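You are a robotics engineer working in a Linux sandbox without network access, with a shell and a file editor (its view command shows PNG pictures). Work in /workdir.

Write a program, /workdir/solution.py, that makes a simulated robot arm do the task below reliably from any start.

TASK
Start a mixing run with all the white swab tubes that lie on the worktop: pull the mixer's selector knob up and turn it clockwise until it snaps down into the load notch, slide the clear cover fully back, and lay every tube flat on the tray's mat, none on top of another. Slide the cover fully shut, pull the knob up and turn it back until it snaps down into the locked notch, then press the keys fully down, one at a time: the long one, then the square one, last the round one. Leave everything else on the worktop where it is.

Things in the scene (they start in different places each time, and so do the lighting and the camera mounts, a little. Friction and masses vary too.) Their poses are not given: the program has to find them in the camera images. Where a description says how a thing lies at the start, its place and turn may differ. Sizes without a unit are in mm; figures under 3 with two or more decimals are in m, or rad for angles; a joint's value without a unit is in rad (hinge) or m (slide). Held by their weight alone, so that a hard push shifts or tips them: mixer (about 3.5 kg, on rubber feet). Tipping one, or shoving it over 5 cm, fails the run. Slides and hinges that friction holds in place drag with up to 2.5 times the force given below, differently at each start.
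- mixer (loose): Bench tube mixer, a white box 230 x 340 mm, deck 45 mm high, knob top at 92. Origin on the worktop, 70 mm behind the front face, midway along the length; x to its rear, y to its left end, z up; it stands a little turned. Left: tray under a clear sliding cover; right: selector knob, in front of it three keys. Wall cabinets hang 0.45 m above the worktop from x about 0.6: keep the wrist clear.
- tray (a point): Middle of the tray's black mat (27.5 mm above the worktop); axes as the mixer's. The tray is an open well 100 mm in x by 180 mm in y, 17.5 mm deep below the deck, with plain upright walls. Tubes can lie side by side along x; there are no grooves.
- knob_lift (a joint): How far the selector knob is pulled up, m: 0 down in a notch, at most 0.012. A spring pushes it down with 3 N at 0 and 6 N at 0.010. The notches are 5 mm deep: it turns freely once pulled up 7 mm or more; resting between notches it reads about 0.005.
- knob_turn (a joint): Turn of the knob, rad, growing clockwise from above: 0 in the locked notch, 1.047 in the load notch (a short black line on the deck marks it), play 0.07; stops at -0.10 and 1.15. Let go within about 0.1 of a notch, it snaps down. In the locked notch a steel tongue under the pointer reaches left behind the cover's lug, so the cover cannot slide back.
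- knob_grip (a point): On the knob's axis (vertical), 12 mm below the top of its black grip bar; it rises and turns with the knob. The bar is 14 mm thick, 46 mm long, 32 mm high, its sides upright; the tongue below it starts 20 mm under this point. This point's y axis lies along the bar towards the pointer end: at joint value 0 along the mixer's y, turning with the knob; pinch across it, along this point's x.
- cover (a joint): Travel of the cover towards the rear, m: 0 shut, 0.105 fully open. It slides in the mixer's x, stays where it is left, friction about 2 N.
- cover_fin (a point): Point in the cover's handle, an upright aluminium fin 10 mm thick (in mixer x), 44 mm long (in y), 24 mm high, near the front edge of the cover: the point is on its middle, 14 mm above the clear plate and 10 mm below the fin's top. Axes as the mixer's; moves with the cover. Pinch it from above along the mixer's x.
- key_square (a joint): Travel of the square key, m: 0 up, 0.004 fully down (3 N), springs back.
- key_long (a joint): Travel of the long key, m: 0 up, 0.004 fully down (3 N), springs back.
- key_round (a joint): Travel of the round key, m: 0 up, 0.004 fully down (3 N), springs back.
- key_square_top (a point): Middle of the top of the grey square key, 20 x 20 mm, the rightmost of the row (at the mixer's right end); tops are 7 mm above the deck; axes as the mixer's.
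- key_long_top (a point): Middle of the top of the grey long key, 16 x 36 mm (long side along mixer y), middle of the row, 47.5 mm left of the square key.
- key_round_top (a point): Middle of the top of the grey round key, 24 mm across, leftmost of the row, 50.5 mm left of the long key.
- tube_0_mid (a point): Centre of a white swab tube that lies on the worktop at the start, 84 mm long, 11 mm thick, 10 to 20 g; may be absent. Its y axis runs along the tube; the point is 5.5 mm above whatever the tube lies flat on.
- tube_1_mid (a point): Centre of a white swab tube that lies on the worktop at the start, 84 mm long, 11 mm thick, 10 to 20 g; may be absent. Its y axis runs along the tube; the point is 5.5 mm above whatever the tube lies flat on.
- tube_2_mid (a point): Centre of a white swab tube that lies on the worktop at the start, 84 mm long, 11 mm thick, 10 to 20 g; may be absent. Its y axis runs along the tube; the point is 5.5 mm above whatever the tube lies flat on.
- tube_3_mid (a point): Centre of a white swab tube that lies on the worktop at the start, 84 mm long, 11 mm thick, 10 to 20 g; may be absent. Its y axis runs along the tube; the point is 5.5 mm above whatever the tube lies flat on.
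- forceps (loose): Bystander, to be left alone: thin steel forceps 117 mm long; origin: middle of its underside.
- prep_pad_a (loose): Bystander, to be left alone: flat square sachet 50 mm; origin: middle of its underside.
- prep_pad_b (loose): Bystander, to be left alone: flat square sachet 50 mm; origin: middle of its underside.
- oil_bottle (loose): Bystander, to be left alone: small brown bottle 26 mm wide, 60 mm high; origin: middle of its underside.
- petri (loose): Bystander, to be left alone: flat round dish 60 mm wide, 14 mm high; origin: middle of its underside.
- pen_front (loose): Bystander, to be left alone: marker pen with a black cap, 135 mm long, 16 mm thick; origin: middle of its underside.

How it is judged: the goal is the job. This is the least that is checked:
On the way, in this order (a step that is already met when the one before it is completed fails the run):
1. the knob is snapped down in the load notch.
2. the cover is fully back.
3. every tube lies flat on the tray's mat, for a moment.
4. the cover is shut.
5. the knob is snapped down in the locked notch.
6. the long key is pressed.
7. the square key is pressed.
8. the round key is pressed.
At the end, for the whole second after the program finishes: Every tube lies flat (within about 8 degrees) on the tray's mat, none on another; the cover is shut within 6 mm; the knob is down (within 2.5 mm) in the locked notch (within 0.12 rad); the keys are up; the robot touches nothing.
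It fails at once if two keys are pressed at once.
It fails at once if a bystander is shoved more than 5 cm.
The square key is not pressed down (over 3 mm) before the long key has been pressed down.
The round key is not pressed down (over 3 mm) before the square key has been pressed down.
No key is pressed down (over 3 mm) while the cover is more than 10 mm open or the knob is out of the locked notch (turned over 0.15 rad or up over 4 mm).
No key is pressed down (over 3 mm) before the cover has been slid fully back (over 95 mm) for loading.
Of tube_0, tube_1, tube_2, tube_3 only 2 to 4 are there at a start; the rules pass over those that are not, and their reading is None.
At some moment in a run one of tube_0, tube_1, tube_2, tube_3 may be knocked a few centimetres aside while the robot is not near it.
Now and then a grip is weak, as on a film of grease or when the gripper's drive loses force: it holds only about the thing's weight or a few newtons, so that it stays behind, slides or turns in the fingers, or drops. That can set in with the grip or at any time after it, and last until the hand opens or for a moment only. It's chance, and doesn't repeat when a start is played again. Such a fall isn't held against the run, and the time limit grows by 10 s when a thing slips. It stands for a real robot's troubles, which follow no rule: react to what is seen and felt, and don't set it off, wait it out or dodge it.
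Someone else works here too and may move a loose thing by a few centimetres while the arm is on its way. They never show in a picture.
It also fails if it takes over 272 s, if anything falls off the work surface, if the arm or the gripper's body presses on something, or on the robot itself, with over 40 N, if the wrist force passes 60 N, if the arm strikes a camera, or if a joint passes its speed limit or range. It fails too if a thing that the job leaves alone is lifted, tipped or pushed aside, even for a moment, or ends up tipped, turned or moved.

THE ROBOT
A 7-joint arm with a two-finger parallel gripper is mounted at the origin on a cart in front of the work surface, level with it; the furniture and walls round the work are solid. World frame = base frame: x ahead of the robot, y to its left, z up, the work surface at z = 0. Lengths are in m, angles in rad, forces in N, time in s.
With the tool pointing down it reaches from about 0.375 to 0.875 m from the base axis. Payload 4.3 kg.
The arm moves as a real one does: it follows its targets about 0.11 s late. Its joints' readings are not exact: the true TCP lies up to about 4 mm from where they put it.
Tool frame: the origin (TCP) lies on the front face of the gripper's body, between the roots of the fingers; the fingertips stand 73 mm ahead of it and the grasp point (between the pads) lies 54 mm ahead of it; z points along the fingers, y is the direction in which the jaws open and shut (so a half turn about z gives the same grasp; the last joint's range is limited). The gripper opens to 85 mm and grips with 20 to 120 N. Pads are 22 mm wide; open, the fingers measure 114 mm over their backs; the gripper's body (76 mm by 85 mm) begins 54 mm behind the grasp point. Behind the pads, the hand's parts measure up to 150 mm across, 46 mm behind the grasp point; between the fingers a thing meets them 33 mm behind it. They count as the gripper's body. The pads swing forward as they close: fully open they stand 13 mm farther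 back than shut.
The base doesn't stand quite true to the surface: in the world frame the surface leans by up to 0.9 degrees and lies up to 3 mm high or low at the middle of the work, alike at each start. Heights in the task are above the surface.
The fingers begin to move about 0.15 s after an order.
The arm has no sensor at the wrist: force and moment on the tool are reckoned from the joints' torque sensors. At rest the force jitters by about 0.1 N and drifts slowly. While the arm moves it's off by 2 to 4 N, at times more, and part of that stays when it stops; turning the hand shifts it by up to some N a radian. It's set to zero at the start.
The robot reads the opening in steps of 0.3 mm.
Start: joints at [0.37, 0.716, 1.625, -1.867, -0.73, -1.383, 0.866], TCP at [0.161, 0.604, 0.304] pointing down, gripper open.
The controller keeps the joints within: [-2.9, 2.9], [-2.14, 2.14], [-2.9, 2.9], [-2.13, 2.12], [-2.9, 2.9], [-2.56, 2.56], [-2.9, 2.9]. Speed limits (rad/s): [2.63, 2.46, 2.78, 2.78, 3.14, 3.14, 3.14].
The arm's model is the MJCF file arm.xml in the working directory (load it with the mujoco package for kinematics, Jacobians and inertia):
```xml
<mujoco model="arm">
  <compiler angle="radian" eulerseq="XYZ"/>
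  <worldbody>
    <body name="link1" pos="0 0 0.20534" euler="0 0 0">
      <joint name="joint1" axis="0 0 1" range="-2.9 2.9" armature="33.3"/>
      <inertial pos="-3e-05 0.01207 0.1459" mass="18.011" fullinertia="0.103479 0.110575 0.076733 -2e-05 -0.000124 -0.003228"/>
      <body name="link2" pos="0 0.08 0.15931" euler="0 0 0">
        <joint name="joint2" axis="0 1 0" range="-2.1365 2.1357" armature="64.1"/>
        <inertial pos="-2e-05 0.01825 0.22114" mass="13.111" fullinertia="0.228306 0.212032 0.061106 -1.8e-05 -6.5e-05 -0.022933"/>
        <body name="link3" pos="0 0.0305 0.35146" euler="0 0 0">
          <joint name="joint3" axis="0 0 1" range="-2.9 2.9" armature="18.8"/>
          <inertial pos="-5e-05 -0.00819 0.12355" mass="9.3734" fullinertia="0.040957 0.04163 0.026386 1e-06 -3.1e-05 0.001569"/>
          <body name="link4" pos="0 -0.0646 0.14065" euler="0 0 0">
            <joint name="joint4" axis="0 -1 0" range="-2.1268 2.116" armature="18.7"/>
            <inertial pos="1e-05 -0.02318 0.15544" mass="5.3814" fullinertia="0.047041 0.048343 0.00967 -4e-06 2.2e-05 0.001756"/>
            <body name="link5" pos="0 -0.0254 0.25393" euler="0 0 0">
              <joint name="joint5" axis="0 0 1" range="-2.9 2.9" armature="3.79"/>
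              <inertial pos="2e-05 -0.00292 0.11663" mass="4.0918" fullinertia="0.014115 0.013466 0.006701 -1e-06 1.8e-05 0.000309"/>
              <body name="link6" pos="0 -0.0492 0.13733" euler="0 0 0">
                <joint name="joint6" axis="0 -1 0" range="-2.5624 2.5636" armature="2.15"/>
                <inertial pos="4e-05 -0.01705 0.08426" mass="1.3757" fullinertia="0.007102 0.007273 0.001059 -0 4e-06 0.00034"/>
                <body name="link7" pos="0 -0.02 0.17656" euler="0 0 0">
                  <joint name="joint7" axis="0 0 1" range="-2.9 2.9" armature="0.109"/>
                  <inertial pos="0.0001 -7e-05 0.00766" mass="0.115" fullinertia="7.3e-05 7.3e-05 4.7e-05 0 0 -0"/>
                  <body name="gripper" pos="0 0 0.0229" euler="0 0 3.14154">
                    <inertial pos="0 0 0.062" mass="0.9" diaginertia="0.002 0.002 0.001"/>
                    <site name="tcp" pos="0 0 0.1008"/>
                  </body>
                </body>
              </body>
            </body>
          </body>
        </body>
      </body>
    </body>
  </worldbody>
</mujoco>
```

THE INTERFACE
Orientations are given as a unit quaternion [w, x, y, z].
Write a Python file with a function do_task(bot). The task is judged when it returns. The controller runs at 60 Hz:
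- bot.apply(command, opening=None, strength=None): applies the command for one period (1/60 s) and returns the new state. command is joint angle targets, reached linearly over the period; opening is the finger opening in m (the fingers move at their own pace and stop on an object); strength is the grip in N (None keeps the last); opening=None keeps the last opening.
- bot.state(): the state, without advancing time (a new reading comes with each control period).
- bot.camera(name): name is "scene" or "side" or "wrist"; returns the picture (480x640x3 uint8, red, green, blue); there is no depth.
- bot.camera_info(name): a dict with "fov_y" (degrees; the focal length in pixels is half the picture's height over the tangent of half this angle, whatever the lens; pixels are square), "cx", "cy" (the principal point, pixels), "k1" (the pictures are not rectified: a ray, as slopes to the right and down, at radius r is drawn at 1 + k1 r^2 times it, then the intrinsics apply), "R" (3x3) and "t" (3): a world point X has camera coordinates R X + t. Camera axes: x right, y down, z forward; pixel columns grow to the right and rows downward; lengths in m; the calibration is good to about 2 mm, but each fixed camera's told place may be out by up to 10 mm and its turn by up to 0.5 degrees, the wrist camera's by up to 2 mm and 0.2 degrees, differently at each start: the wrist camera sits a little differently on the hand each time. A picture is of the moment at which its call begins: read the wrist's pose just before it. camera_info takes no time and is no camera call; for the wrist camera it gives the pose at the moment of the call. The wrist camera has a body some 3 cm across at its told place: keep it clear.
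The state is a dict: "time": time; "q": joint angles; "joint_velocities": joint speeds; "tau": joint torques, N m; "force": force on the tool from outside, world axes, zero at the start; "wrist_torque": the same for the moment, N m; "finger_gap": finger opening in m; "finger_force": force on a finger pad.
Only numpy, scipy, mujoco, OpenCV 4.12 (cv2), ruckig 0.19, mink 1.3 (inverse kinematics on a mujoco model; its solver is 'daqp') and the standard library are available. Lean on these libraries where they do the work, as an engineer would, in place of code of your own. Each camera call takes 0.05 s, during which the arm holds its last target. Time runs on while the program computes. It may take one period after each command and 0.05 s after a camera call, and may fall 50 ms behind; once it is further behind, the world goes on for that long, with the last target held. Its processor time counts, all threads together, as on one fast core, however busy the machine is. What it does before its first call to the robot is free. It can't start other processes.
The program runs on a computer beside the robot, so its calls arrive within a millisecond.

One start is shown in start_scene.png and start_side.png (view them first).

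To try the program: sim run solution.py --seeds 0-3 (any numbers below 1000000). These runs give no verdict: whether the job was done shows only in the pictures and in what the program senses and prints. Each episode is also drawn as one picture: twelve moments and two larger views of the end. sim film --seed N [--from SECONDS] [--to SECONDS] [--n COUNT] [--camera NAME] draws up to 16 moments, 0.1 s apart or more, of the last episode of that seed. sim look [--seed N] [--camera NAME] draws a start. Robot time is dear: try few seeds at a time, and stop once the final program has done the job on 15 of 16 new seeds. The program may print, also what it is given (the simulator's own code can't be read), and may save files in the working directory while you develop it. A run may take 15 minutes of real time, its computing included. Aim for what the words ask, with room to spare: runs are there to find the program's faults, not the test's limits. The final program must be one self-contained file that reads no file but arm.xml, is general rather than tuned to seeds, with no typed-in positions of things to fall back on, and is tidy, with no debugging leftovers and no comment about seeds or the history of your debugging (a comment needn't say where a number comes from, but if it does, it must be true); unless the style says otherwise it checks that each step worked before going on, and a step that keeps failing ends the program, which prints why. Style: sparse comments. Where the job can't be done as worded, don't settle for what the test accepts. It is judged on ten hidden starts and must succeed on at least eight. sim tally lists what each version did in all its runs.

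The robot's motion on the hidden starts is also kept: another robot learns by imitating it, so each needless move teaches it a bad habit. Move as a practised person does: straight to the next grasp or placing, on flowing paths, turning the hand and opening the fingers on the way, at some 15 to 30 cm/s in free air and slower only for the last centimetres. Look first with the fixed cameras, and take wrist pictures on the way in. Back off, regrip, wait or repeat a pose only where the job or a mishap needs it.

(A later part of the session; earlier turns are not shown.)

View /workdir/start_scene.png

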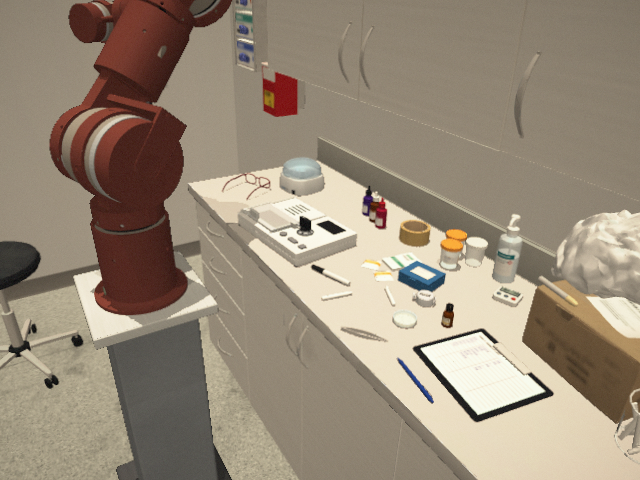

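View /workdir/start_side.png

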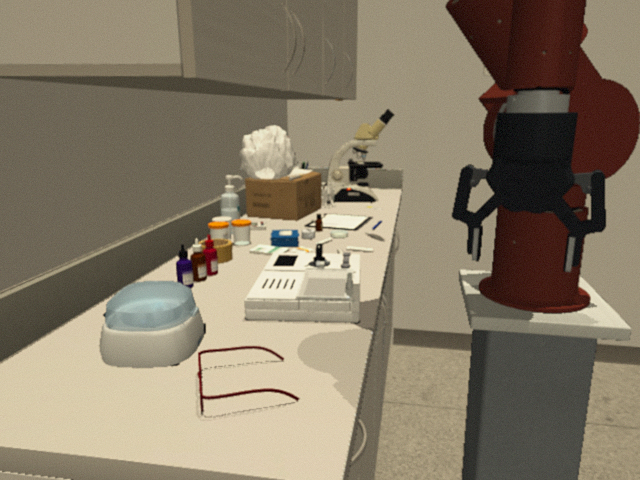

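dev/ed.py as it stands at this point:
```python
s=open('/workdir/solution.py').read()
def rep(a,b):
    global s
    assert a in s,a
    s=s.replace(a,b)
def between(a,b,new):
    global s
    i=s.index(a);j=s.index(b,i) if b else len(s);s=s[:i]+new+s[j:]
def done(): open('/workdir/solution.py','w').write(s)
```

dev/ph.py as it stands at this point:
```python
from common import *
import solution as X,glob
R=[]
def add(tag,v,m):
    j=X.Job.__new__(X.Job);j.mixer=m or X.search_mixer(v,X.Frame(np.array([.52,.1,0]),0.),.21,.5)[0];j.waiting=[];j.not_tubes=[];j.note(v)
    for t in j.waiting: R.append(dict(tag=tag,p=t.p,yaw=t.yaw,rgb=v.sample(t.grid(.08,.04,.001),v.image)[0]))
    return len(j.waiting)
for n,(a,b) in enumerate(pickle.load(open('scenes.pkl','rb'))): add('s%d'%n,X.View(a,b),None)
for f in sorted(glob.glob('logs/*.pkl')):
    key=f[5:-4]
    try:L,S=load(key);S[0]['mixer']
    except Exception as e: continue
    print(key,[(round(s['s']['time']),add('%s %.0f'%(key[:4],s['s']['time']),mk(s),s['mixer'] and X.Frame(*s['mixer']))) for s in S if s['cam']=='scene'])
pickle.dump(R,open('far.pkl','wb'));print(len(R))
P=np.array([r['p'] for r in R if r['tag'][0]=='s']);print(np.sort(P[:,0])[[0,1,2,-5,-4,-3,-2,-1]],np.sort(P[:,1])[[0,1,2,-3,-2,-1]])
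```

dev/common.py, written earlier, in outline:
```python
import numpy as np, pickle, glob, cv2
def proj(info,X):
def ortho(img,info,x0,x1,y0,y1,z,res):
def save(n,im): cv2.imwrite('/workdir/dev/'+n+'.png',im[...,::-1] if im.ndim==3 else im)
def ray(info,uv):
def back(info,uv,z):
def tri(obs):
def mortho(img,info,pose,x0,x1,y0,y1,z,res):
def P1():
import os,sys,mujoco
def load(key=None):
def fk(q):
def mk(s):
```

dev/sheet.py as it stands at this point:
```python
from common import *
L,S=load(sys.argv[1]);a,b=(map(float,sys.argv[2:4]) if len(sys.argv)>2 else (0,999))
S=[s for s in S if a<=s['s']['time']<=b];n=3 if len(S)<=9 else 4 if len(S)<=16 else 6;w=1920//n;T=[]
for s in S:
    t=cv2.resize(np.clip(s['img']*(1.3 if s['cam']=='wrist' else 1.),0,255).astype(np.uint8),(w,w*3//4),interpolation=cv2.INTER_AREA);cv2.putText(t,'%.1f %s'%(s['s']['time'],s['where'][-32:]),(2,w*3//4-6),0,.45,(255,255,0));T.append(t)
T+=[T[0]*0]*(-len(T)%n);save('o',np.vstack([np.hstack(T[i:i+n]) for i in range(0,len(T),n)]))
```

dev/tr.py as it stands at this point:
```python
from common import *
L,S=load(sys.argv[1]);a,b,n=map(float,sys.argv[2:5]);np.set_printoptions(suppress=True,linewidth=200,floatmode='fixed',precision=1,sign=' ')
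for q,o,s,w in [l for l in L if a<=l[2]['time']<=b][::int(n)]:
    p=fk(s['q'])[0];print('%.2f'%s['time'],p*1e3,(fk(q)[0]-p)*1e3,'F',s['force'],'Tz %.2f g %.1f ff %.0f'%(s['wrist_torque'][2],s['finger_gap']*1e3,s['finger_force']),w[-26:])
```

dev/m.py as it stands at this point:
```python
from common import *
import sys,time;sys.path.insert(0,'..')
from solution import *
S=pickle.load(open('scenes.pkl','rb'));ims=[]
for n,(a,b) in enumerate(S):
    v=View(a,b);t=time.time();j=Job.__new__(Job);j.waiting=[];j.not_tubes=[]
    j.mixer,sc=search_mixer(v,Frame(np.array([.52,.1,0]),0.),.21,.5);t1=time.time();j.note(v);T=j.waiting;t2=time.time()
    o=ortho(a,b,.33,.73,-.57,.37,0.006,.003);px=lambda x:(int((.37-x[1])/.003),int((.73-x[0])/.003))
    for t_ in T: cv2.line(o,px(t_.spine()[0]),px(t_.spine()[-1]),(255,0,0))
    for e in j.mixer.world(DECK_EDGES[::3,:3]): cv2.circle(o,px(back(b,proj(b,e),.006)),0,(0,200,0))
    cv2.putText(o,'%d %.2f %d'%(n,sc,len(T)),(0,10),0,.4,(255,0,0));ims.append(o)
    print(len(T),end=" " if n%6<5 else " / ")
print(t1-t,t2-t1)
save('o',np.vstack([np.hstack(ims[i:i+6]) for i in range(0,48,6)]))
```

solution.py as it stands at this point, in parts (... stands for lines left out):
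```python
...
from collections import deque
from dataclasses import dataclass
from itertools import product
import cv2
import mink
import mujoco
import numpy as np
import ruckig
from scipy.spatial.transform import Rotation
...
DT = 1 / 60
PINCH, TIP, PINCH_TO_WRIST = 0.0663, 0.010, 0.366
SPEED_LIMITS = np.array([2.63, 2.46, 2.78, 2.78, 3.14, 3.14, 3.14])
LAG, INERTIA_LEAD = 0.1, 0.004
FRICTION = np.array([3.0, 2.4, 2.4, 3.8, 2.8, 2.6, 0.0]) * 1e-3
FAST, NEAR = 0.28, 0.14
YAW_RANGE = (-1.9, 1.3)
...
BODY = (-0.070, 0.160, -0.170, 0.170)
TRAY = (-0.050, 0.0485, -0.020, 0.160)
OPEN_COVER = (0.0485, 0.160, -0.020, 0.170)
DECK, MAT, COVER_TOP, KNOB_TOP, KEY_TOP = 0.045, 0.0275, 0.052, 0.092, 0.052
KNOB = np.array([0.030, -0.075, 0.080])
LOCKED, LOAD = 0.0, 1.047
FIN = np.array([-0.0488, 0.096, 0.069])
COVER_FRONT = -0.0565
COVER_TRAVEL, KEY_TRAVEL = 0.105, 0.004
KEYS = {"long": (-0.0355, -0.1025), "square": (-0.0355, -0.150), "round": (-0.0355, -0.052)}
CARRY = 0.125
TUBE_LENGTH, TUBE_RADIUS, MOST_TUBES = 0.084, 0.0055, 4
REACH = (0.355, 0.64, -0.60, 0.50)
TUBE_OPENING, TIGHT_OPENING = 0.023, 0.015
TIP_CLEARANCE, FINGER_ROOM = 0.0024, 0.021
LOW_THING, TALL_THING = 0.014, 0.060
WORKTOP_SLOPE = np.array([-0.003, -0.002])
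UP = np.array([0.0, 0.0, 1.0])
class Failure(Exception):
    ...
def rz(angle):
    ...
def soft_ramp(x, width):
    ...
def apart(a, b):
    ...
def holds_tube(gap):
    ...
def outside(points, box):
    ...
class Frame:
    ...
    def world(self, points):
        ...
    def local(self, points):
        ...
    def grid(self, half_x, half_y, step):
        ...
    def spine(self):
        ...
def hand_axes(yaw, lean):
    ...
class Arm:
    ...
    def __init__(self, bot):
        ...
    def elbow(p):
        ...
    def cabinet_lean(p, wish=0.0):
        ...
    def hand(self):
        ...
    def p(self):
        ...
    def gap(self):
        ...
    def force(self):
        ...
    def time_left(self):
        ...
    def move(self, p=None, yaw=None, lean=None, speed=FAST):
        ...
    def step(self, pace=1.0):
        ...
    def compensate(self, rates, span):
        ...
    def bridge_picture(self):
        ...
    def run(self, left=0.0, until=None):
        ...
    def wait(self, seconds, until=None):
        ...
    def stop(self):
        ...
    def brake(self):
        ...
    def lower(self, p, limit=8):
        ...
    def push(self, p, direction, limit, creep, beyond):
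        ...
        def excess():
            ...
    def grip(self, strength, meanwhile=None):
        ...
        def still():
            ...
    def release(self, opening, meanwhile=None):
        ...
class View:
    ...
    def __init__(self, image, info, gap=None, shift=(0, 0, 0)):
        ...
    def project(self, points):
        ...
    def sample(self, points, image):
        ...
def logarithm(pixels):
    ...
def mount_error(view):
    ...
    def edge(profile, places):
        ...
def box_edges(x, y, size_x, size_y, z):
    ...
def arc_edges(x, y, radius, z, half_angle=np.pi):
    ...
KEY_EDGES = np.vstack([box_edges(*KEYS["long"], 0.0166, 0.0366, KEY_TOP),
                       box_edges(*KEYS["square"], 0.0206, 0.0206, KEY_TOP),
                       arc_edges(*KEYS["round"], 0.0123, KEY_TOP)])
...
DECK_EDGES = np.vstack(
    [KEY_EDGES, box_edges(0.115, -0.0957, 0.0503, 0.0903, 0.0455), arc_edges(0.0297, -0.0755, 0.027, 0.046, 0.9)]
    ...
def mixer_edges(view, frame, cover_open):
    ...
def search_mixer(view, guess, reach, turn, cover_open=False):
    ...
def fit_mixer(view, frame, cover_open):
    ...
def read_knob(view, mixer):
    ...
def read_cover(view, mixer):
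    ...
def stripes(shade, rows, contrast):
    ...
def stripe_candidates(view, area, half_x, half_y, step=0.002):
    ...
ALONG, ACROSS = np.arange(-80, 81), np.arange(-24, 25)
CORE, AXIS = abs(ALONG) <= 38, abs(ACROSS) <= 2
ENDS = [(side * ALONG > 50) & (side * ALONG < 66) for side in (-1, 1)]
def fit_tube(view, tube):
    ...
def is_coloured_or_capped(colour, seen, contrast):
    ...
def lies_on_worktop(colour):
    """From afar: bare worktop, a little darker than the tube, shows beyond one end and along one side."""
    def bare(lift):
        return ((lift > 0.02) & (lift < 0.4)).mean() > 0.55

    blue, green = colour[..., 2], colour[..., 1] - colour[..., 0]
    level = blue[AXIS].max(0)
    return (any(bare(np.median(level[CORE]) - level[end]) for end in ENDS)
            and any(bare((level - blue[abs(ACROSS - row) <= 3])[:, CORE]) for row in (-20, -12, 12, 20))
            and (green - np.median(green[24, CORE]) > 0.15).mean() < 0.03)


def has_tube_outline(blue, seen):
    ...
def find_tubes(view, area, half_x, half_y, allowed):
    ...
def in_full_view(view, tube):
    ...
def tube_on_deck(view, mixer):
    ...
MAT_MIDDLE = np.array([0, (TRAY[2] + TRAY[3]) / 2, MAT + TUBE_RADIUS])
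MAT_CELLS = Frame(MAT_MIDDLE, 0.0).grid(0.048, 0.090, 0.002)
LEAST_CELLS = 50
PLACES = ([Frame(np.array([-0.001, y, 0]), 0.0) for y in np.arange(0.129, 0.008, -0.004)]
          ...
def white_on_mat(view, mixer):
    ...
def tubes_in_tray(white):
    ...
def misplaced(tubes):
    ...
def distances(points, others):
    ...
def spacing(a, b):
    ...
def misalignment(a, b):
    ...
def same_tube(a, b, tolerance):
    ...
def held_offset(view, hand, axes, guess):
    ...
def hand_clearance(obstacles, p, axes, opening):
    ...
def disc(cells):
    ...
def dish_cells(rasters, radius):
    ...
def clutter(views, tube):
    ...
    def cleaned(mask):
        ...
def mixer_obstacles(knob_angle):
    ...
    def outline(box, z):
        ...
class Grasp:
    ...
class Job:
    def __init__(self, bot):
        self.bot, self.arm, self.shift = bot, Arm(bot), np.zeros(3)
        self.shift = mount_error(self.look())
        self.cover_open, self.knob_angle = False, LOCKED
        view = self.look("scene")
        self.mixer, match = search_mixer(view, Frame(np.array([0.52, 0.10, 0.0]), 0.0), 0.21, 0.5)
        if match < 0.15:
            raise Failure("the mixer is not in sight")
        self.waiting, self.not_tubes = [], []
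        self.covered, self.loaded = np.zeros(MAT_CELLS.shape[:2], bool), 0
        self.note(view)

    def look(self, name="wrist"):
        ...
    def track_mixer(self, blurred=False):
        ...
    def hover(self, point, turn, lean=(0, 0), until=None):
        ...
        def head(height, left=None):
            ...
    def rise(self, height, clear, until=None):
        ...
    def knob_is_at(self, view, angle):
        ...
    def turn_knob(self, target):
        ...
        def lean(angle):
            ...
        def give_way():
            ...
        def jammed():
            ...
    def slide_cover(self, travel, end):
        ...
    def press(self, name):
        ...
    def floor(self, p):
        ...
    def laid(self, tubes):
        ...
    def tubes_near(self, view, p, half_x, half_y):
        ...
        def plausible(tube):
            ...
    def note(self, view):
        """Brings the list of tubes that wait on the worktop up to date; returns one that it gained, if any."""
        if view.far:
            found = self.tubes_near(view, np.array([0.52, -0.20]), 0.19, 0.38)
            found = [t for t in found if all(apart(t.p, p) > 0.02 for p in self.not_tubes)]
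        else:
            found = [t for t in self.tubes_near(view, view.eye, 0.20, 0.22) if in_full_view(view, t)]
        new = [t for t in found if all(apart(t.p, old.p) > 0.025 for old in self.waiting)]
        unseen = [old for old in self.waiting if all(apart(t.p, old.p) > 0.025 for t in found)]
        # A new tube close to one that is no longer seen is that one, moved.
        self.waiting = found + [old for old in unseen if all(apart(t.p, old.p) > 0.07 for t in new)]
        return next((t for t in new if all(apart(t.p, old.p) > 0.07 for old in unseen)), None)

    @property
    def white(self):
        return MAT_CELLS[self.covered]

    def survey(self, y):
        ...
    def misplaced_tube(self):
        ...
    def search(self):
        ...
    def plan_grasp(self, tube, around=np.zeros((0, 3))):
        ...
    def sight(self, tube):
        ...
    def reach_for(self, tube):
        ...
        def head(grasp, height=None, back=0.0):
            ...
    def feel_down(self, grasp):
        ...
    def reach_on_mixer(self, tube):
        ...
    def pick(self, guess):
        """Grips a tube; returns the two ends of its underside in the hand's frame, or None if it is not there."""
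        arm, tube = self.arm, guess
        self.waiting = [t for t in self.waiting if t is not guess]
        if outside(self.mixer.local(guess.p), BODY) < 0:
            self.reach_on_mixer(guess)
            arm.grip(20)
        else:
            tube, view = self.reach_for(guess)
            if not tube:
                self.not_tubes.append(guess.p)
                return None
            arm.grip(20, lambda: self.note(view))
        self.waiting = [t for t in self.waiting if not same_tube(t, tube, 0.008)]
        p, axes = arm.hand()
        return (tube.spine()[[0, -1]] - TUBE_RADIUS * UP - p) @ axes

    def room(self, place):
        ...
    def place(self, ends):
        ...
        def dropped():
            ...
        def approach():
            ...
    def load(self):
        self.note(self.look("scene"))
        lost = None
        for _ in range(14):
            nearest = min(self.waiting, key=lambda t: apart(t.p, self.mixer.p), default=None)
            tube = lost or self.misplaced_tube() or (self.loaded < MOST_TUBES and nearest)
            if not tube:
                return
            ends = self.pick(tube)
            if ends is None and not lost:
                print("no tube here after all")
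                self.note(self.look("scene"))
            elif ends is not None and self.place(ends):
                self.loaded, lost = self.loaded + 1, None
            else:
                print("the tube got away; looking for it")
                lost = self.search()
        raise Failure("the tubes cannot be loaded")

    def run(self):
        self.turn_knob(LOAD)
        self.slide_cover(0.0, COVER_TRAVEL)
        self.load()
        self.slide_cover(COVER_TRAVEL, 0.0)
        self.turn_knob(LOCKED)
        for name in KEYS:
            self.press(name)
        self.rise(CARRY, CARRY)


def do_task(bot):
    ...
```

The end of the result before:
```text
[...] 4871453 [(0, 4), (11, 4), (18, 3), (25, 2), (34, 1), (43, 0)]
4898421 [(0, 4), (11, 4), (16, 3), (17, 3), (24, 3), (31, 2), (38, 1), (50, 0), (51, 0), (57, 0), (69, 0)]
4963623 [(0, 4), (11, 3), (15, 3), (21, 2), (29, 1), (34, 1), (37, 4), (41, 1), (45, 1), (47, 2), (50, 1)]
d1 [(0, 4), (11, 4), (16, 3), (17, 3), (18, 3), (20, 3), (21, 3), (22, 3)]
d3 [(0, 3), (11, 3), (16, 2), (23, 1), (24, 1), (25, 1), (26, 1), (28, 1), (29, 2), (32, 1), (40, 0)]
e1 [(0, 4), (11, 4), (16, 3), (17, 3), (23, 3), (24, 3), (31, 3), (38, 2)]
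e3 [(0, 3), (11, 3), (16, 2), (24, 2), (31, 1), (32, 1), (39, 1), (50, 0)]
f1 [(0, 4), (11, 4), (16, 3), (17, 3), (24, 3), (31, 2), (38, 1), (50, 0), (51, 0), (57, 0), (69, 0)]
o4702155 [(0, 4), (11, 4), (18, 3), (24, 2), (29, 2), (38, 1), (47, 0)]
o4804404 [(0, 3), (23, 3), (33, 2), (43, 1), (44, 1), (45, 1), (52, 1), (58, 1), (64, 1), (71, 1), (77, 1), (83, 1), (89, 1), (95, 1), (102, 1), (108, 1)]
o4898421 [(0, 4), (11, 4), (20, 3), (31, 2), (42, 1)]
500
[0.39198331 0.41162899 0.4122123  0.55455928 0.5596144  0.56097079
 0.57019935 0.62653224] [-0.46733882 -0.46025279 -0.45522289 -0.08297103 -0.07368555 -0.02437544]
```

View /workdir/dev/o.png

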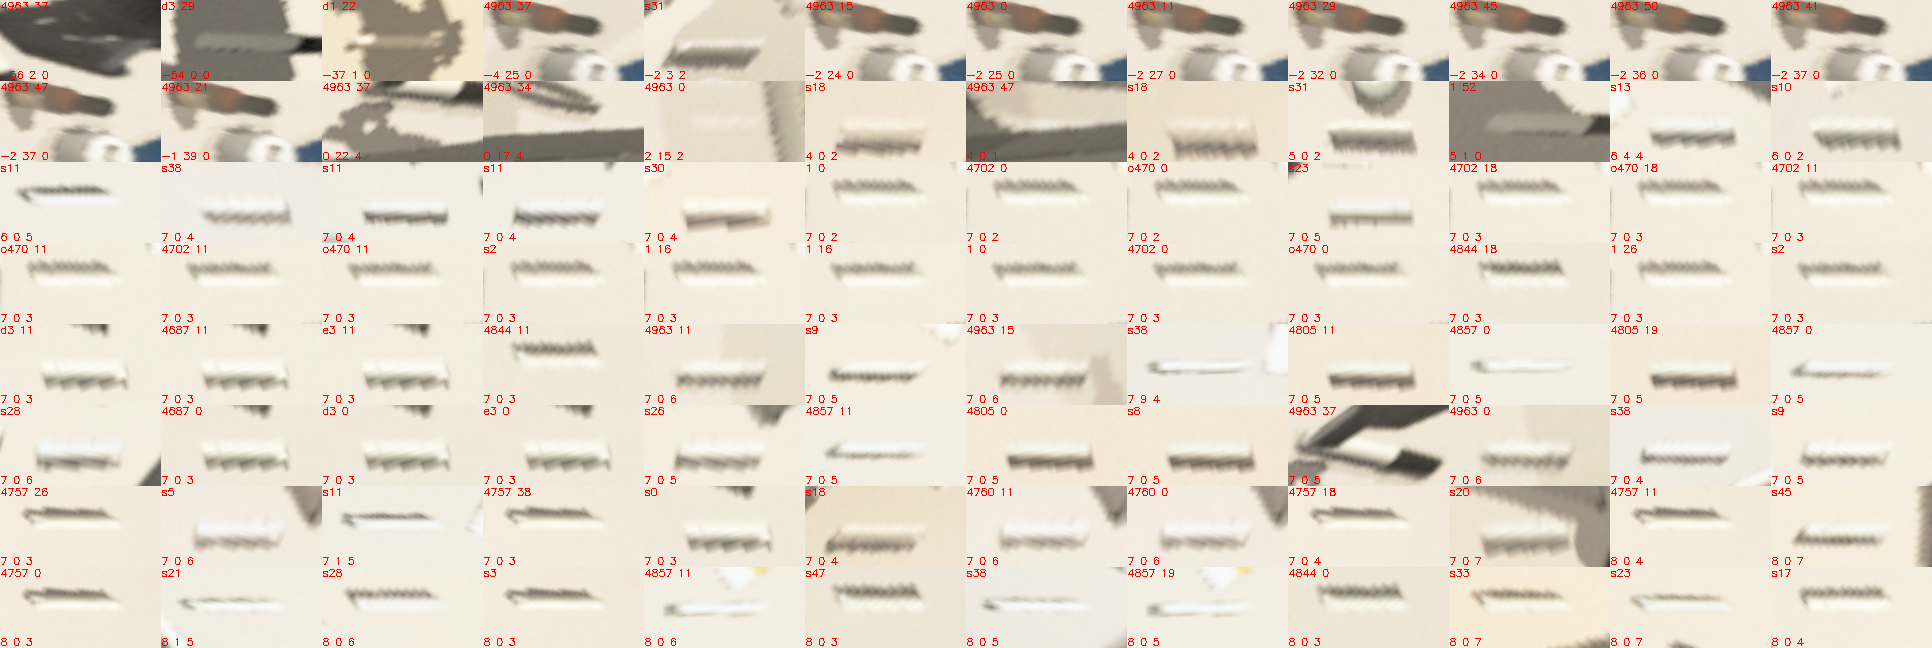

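```bash
cd /workdir/dev && cat > e14.py <<'EOF'
from ed import *
rep('''    """From afar: bare worktop, a little darker than the tube, shows beyond one end and along one side."""
''','''    """From afar: bare worktop, a little darker than the tube, shows beyond one end and along one side.

    A lit gap between shadows or things is only as bright as much of what is around it.
    """
''')
rep('''    return (any(bare(np.median(level[CORE]) - level[end]) for end in ENDS)
''','''    around = blue[(abs(ACROSS) > 9)[:, None] | (abs(ALONG) > 50)]
    return ((abs(around - np.median(level[CORE])) < 0.025).mean() < 0.13
            and any(bare(np.median(level[CORE]) - level[end]) for end in ENDS)
''')
rep('''                print("no tube here after all")
                self.note(self.look("scene"))
''','''                print("no tube here after all")
                self.note(self.look())
''')
done()
EOF
python e14.py; (echo CUT=21.5; cat cut.py) > h1.py; ./go 205 dev/h1.py; python m.py; python ph.py | tail -32
```

```text
seed 205: ran (22.81 s, 0.17 s of it while the program computed)
  peaks (forces smoothed over 0.04 s; joint_speed as a share of its limit): {'wrist_N': 22.46, 'joint_speed': 0.63}; upsets: ['tube_0 knocked at 13.0 s', 'tube_0 was moved 21 mm at 16.6 s']
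  printed:
    log 4790053
    7.1 turn_knob ([0.5204, 0.0877, 0.001], [[0.44, -0.21], [0.46, -0.35], [0.48, -0.18], [0.51, -0.31], [0.56, -0.12]])
    11.4 slide_cover ([0.5187, 0.0885, 0.0004], [[0.44, -0.21], [0.46, -0.35], [0.48, -0.18], [0.51, -0.31], [0.56, -0.12]])
    15.3 no tube here after all
    21.5 Stopped: cut.
    mixer [0.519 0.087 0.   ] 0.1
seed 205 drawn, picture: /workdir/pics/film_55_205.png
1 run
3 4 4 4 3 2 / 2 4 3 4 3 4 / 2 2 2 4 4 2 / 3 5 3 2 2 3 / 3 4 3 2 2 3 / 4 3 3 4 3 4 / 4 3 4 3 3 4 / 3 3 2 4 4 4 / 0.2776210308074951 0.0732431411743164
1 [(0, 4), (16, 4), (26, 3), (37, 2), (48, 1), (52, 1), (62, 0)]
4687590 [(0, 3), (11, 3), (16, 2), (24, 2), (31, 1), (32, 1), (39, 1), (50, 0)]
4702155 [(0, 4), (11, 4), (18, 3), (24, 2), (29, 2), (38, 1), (47, 0)]
4716988 [(0, 3), (11, 3)]
4749319 [(0, 3), (11, 3), (19, 2), (28, 1), (37, 0)]
4757494 [(0, 4), (11, 4), (18, 3), (26, 2), (32, 0), (38, 1), (46, 0)]
4760730 [(0, 2), (11, 2), (18, 1), (27, 0)]
4775157 [(0, 2), (11, 2), (19, 1), (28, 0)]
4790053 [(0, 5), (11, 4)]
4804404 [(0, 3), (18, 3), (25, 2), (33, 1), (41, 0)]
4805386 [(0, 3), (11, 2), (19, 1), (29, 0), (38, 0)]
4819787 [(0, 2), (11, 2), (18, 1), (27, 0)]
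4844018 [(0, 4), (11, 4), (18, 3), (26, 2), (34, 1), (43, 0)]
4857926 [(0, 3), (11, 3), (19, 2)]
4866846 [(0, 4), (11, 4), (19, 3), (28, 2), (37, 1), (46, 0)]
4871453 [(0, 4), (11, 4), (18, 3), (25, 2), (34, 1), (43, 0)]
4898421 [(0, 4), (11, 4), (16, 3), (17, 3), (24, 3), (31, 2), (38, 1), (50, 0), (51, 0), (57, 0), (69, 0)]
4963623 [(0, 2), (11, 2), (15, 2), (21, 1), (29, 0), (34, 0), (37, 2), (41, 0), (45, 0), (47, 1), (50, 0)]
d1 [(0, 4), (11, 4), (16, 3), (17, 3), (18, 3), (20, 3), (21, 3), (22, 3)]
d3 [(0, 3), (11, 3), (16, 2), (23, 1), (24, 1), (25, 1), (26, 1), (28, 1), (29, 2), (32, 1), (40, 0)]
e1 [(0, 4), (11, 4), (16, 3), (17, 3), (23, 3), (24, 3), (31, 3), (38, 2)]
e3 [(0, 3), (11, 3), (16, 2), (24, 2), (31, 1), (32, 1), (39, 1), (50, 0)]
f1 [(0, 4), (11, 4), (16, 3), (17, 3), (24, 3), (31, 2), (38, 1), (50, 0), (51, 0), (57, 0), (69, 0)]
o4702155 [(0, 4), (11, 4), (18, 3), (24, 2), (29, 2), (38, 1), (47, 0)]
o4804404 [(0, 3), (23, 3), (33, 2), (43, 1), (44, 1), (45, 1), (52, 1), (58, 1), (64, 1), (71, 1), (77, 1), (83, 1), (89, 1), (95, 1), (102, 1), (108, 1)]
o4898421 [(0, 4), (11, 4), (20, 3), (31, 2), (42, 1)]
496
[0.39198331 0.41162899 0.4122123  0.55455928 0.5596144  0.56097079
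 0.57019935 0.62653224] [-0.46733882 -0.46025279 -0.45522289 -0.08297103 -0.07368555 -0.02437544]
```

```bash
cd /workdir/dev && python - <<'EOF'
from common import *
import solution as X
R=pickle.load(open('far.pkl','rb'));T=[]
for r in R:
    if r['tag'][:4] in('4790','s19') or (r['tag'][0]=='s' and (r['p'][0]>.565 or r['p'][1]>-.09)):
        c=cv2.GaussianBlur(X.logarithm(r['rgb']),(5,3),0)[16:65];b=c[...,2];k=np.median(b[X.AXIS].max(0)[X.CORE]);ring=np.ones(b.shape,bool);ring[15:34,30:131]=False
        im=cv2.resize(r['rgb'],None,fx=2,fy=2);cv2.putText(im,r['tag']+str(r['p'][:2].round(2)),(0,12),0,.45,(255,0,0));cv2.putText(im,'l%d f%d'%(100*(k-np.percentile(b[ring],85)),100*(abs(b[ring]-k)<.025).mean()),(0,155),0,.45,(255,0,0));T.append(im)
T+=[T[0]*0]*(-len(T)%6);save('o2',np.vstack([np.hstack(T[i:i+6]) for i in range(0,len(T),6)]))
EOF
python sheet.py 4790053 11 21; python tr.py 4790053 15 21 12
```

View /workdir/dev/o2.png

View /workdir/dev/o.png

```text
15.01 [ 553.3 -107.3  112.3] [-0.5 -7.1 -4.5] F [-3.3  0.8  2.1] Tz 0.51 g 41.9 ff 0 load/pick/reach_for
15.21 [ 555.1 -121.2  105.2] [ 3.0 -0.4  0.8] F [-2.5 -0.1  1.7] Tz 0.39 g 41.9 ff 0 load/pick/reach_for
15.51 [ 555.0 -122.8  104.3] [-1.6 -1.7  3.3] F [-3.2  0.4  1.4] Tz 0.45 g 41.9 ff 0 load/pick/reach_for
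15.71 [ 548.8 -124.9  107.6] [-7.9 -5.6  3.4] F [-1.5  0.8  0.4] Tz 0.31 g 41.9 ff 0 load/pick/reach_for
15.91 [ 529.9 -137.6  114.0] [-13.7  -9.0   2.1] F [ 0.5  1.0  0.2] Tz 0.06 g 41.9 ff 0 load/pick/reach_for
16.16 [ 500.4 -160.0  122.3] [-11.6  -7.5  -3.7] F [-1.7  0.3  2.8] Tz 0.22 g 41.9 ff 0 load/pick/reach_for
16.36 [ 485.8 -174.4  118.1] [ -4.2  -7.6 -11.0] F [-1.2  1.5  3.4] Tz 0.26 g 41.9 ff 0 load/pick/reach_for
16.61 [ 476.9 -191.0   88.4] [  0.4  -4.7 -11.7] F [-2.6  0.8  2.7] Tz 0.30 g 41.9 ff 0 load/pick/reach_for/brake
16.81 [ 474.9 -197.0   65.5] [ 2.5  1.6  3.2] F [-2.3 -0.7  2.5] Tz 0.08 g 41.9 ff 0 load/pick/reach_for
17.01 [ 478.3 -194.2   68.2] [-1.3  3.5  2.7] F [-1.8 -1.4 -0.7] Tz -0.05 g 41.9 ff 0 load/pick/reach_for
17.21 [ 482.4 -187.4   74.8] [-1.5  7.8 -1.1] F [-2.6 -0.3  0.0] Tz 0.18 g 41.9 ff 0 h_for/sight/bridge_picture
17.46 [ 484.1 -174.6   73.7] [ 1.9 -0.9 -5.0] F [-1.3  0.5 -0.1] Tz 0.17 g 36.1 ff 0 load/pick/reach_for/lower
17.66 [ 483.5 -173.5   61.5] [  1.7  -2.0 -11.6] F [-0.6  0.6  1.1] Tz 0.09 g 22.9 ff 0 load/pick/reach_for/lower
17.86 [ 483.3 -175.4   36.0] [ 1.4  0.4 -8.8] F [-0.4  0.2  2.4] Tz 0.11 g 22.9 ff 0 load/pick/reach_for/lower
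18.06 [ 482.6 -174.6   16.6] [ 2.1 -0.1 -0.9] F [-1.2  0.9  2.2] Tz 0.22 g 22.9 ff 0 load/pick/reach_for/lower
18.26 [ 484.5 -174.6   13.7] [-1.1 -0.1 -0.3] F [-1.9  0.9  2.1] Tz 0.26 g 22.9 ff 0 load/pick/grip/wait
18.46 [ 484.8 -174.7   13.7] [-2.4  0.2  1.0] F [-2.7  1.5 12.5] Tz 0.21 g 10.0 ff 24 load/place/rise
18.66 [ 486.9 -175.2   17.0] [-4.9  0.4  5.8] F [-1.3  0.0  0.6] Tz 0.12 g 10.0 ff 22 load/place/rise
18.86 [ 484.4 -174.2   33.1] [-1.9  2.2 16.2] F [-1.2 -1.3 -0.4] Tz -0.02 g 10.0 ff 22 load/place/approach/hover
19.06 [ 483.4 -169.1   69.2] [-0.3 10.5 18.4] F [-1.4 -1.0  0.4] Tz 0.02 g 10.0 ff 22 load/place/approach/hover
19.26 [ 484.9 -148.5  107.9] [  2.6  24.5   8.9] F [-1.6 -0.8  0.3] Tz 0.15 g 10.0 ff 22 load/place/approach/hover
19.46 [ 483.7 -102.8  125.8] [ 3.0 32.2 -2.7] F [-2.3 -2.1  1.2] Tz 0.05 g 10.0 ff 22 load/place/approach/hover
19.66 [484.3 -44.5 126.6] [ 2.1 31.2 -3.9] F [-0.5 -0.6  1.0] Tz 0.06 g 10.0 ff 22 load/place/approach/hover
19.86 [ 483.6   13.1  124.5] [ 3.0 31.3 -2.3] F [-0.6 -1.0  2.5] Tz 0.10 g 10.0 ff 22 load/place/approach/hover
20.11 [ 483.6   82.0  124.7] [  3.6  32.2   0.1] F [ 0.6 -1.3  0.6] Tz -0.04 g 10.0 ff 22 /place/approach/hover/head
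20.31 [ 483.8  137.0  125.7] [ 3.1 29.8 -0.5] F [-1.8 -1.6  1.0] Tz 0.39 g 10.0 ff 22 /place/approach/hover/head
20.56 [ 483.6  193.2  125.7] [ 1.2 13.5 -2.4] F [-0.2 -2.5  1.3] Tz 0.43 g 10.0 ff 22 load/place/lower
20.76 [ 484.3  209.8  123.9] [-1.0  4.1 -8.3] F [-0.9 -2.1  1.6] Tz 0.41 g 10.0 ff 22 load/place/lower
20.96 [ 486.0  213.2  109.2] [ -3.5  -0.3 -13.7] F [-1.2 -0.5  1.6] Tz 0.25 g 10.0 ff 22 load/place/lower
```

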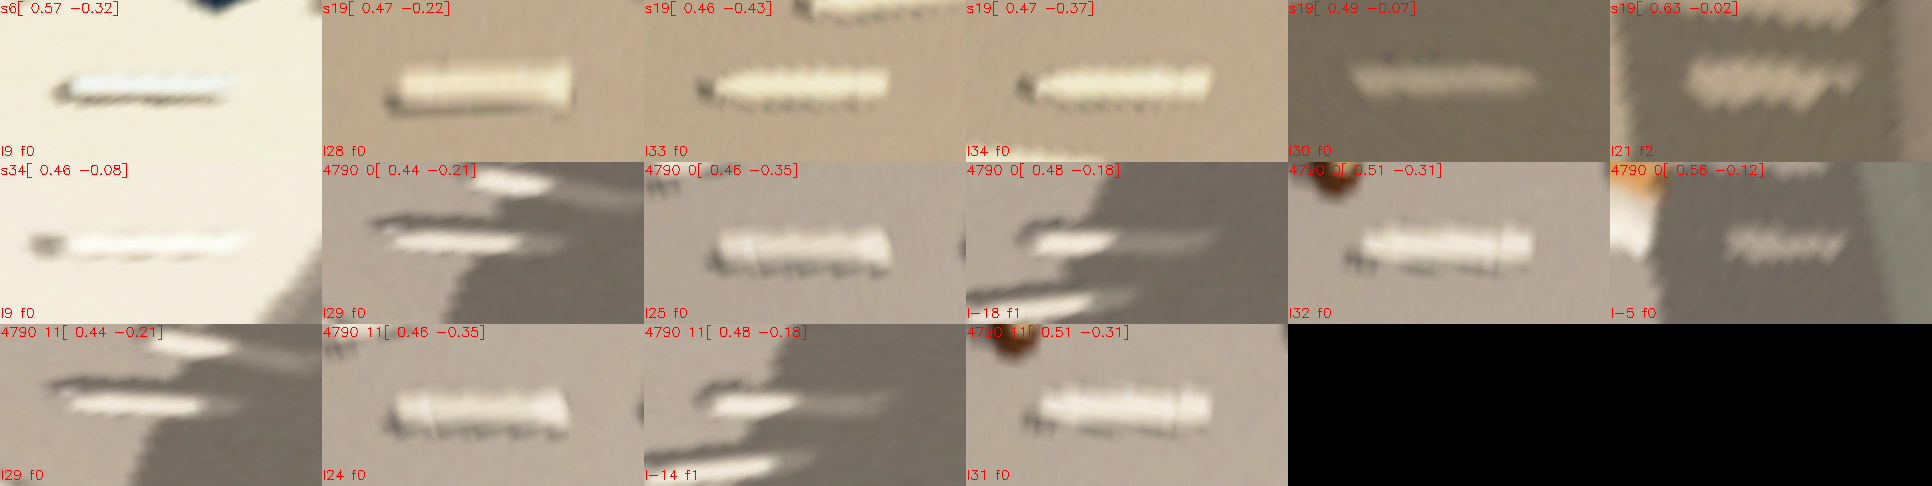

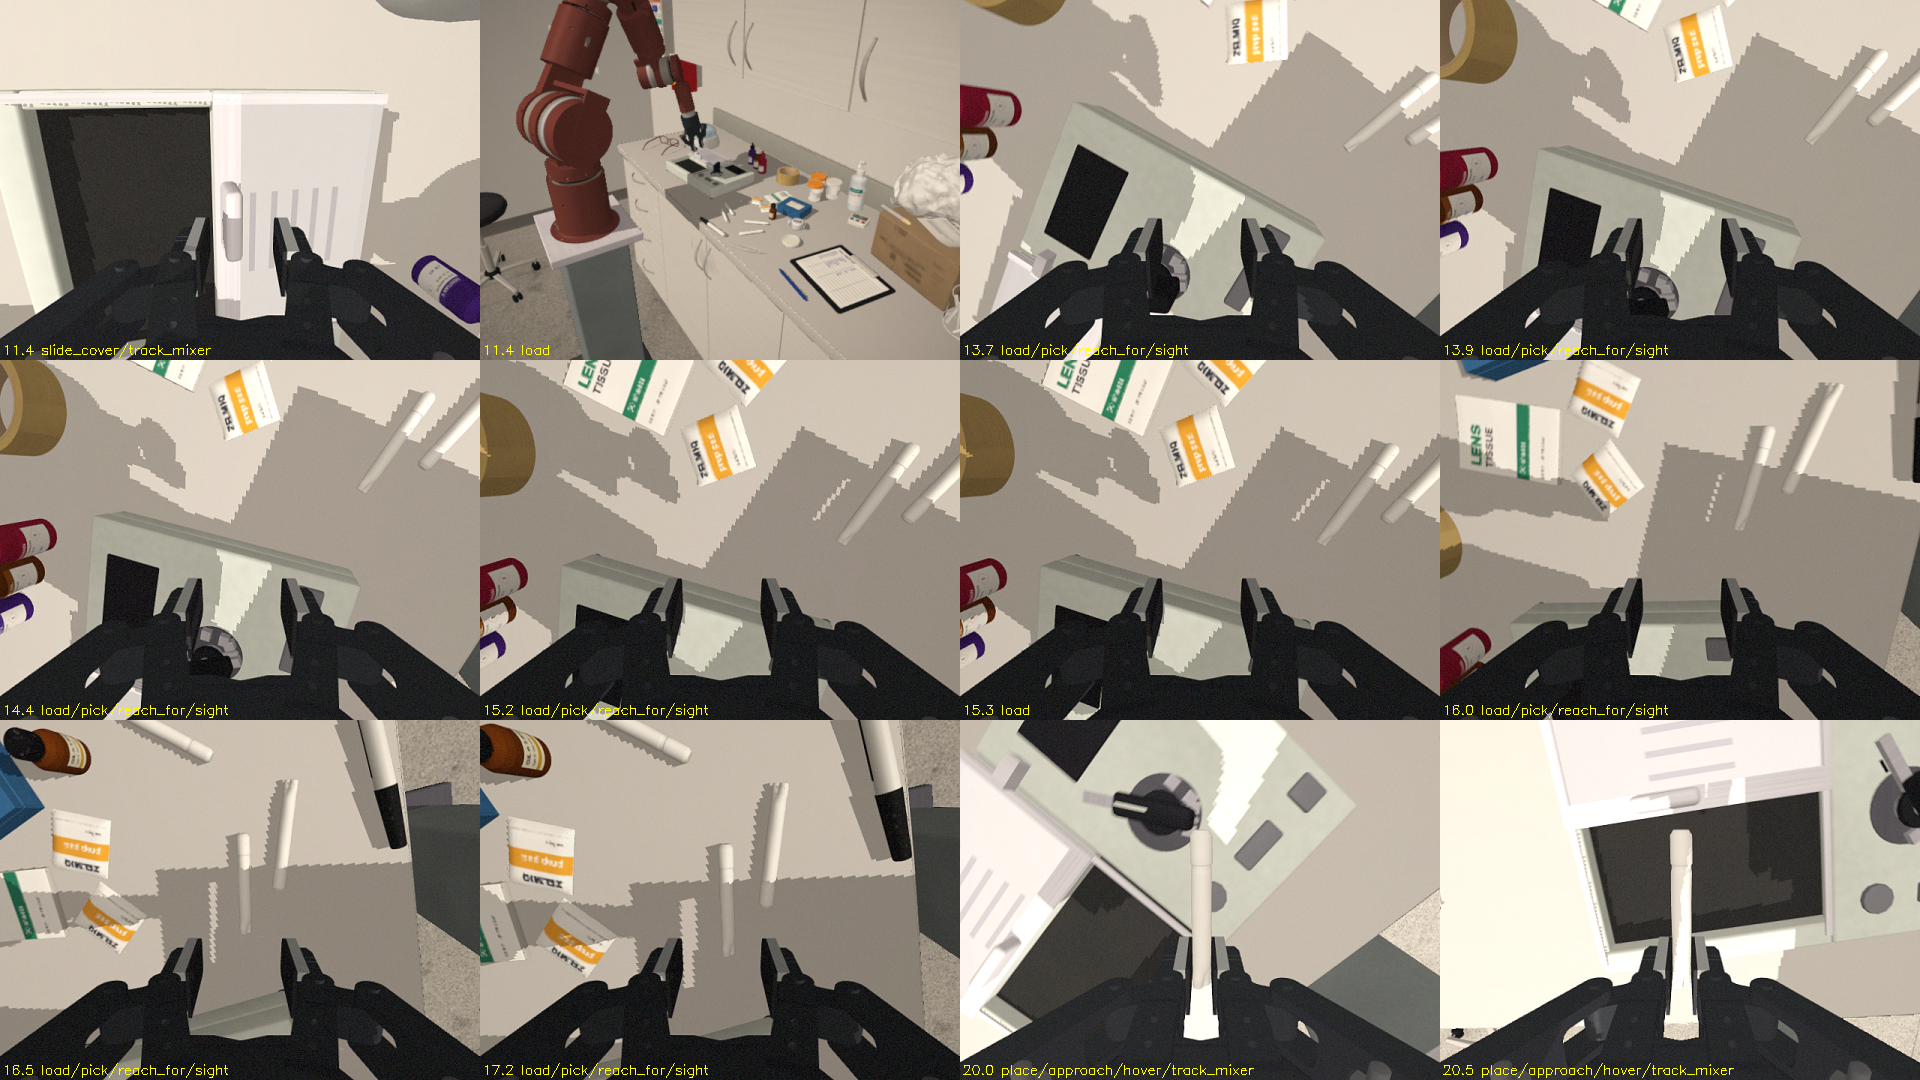

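```bash
cd /workdir/dev && cat > e15.py <<'EOF'
from ed import *
rep("self.waiting, self.not_tubes = [], []","self.waiting, self.not_tubes = {}, []")
rep('''        """Brings the list of tubes that wait on the worktop up to date; returns one that it gained, if any."""
''','''        """Updates the tubes that wait on the worktop; returns one that is new, if any.

        Each is kept with how many more pictures may miss it: a single sighting from afar may be a trick of the light.
        """
''')
between('''        # A new tube close to one''','''    @property
    def white''','''        # A new tube close to one that is no longer seen is that one, moved.
        extra = [t for t in new if all(apart(t.p, old.p) > 0.07 for old in unseen)]
        kept = {old: self.waiting[old] - (view.far or in_full_view(view, old))
                for old in unseen if all(apart(t.p, old.p) > 0.07 for t in new)}
        self.waiting = {t: 3 if view.far and t in extra else np.inf for t in found}
        self.waiting.update({old: misses for old, misses in kept.items() if misses > 0})
        return next(iter(extra), None)

''')
rep("        self.waiting = [t for t in self.waiting if t is not guess]\n","        self.waiting.pop(guess, None)\n")
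rep("self.waiting = [t for t in self.waiting if not same_tube(t, tube, 0.008)]","self.waiting = {t: misses for t, misses in self.waiting.items() if not same_tube(t, tube, 0.008)}")
rep("nearest = min(self.waiting, key=lambda t: apart(t.p, self.mixer.p), default=None)","nearest = min(self.waiting, key=lambda t: (-self.waiting[t], apart(t.p, self.mixer.p)), default=None)")
rep('''        self.turn_knob(LOAD)
''','''        self.turn_knob(LOAD)
        self.note(self.look("scene"))
''')
done()
EOF
python e15.py; sed -i 's/j.waiting=\[\]/j.waiting={}/' m.py ph.py fp.py; python m.py; python - <<'EOF'
from common import *
import solution as X
for key in('4790053','4805386','4963623'):
  L,S=load(key);j=X.Job.__new__(X.Job);j.waiting={};j.not_tubes=[]
  for s in S:
    if s['cam']!='scene':continue
    v=mk(s);j.mixer=X.Frame(*s['mixer']) if s['mixer'] else X.search_mixer(v,X.Frame(np.array([.52,.1,0]),0.),.21,.5)[0];j.note(v)
    print(key,round(s['s']['time']),[(t.p[:2].round(2).tolist(),float(n)) for t,n in j.waiting.items()])
    if s['s']['time']>20:break
EOF
cd ..; awk 'length>120{print FILENAME": "FNR}' solution.py; sed -n '/def note/,/def survey/p' solution.py
```

```bash
cd /workdir && cat > dev/ends.py <<'EOF'
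import sys,cv2,glob,numpy as np,os
T=[]
for s in sys.argv[1:]:
    f=max(glob.glob('/workdir/pics/film_*_%s.png'%s),key=os.path.getmtime);im=cv2.imread(f)
    a=cv2.resize(im[60:200,85:255],(364,300),interpolation=cv2.INTER_CUBIC);b=cv2.resize(im[510:650,985:1155],(364,300),interpolation=cv2.INTER_CUBIC)
    r=np.hstack([a,b,cv2.resize(im[675:,:600],(400,300)),cv2.resize(im[860:1030,760:1000],(424,300),interpolation=cv2.INTER_CUBIC)]);cv2.putText(r,s,(0,20),0,.8,(0,0,255),2);T.append(r)
cv2.imwrite('/workdir/dev/o.png',np.vstack(T))
EOF
python dev/ends.py 204 206 208
```

View /workdir/dev/o.png

```text
3 4 4 4 3 2 / 2 4 3 4 3 4 / 2 2 2 4 4 2 / 3 5 3 2 2 3 / 3 4 3 2 2 3 / 4 3 3 4 3 4 / 4 3 4 3 3 4 / 3 3 2 4 4 4 / 0.3555324077606201 0.06595635414123535
4790053 0 [([0.44, -0.21], 3.0), ([0.46, -0.35], 3.0), ([0.48, -0.18], 3.0), ([0.51, -0.31], 3.0), ([0.56, -0.12], 3.0)]
4790053 11 [([0.44, -0.21], inf), ([0.46, -0.35], inf), ([0.48, -0.18], inf), ([0.51, -0.31], inf), ([0.56, -0.12], 2.0)]
4805386 0 [([0.55, -0.32], 3.0), ([0.49, -0.1], 3.0), ([0.47, -0.24], 3.0)]
4805386 11 [([0.49, -0.1], inf), ([0.47, -0.24], inf), ([0.55, -0.32], 2.0)]
4805386 19 [([0.47, -0.24], inf), ([0.49, -0.1], inf), ([0.55, -0.32], 1.0)]
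4805386 29 [([0.47, -0.24], inf), ([0.49, -0.1], inf)]
4963623 0 [([0.48, -0.28], 3.0), ([0.47, -0.14], 3.0)]
4963623 11 [([0.48, -0.28], inf), ([0.48, -0.14], inf)]
4963623 15 [([0.48, -0.28], inf), ([0.48, -0.14], inf)]
4963623 21 [([0.48, -0.28], inf), ([0.48, -0.14], inf)]
    def note(self, view):
        """Updates the tubes that wait on the worktop; returns one that is new, if any.

        Each is kept with how many more pictures may miss it: a single sighting from afar may be a trick of the light.
        """
        if view.far:
            found = self.tubes_near(view, np.array([0.52, -0.20]), 0.19, 0.38)
            found = [t for t in found if all(apart(t.p, p) > 0.02 for p in self.not_tubes)]
        else:
            found = [t for t in self.tubes_near(view, view.eye, 0.20, 0.22) if in_full_view(view, t)]
        new = [t for t in found if all(apart(t.p, old.p) > 0.025 for old in self.waiting)]
        unseen = [old for old in self.waiting if all(apart(t.p, old.p) > 0.025 for t in found)]
        # A new tube close to one that is no longer seen is that one, moved.
        extra = [t for t in new if all(apart(t.p, old.p) > 0.07 for old in unseen)]
        kept = {old: self.waiting[old] - (view.far or in_full_view(view, old))
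                for old in unseen if all(apart(t.p, old.p) > 0.07 for t in new)}
        self.waiting = {t: 3 if view.far and t in extra else np.inf for t in found}
        self.waiting.update({old: misses for old, misses in kept.items() if misses > 0})
        return next(iter(extra), None)

    @property
    def white(self):
        return MAT_CELLS[self.covered]

    def survey(self, y):
```

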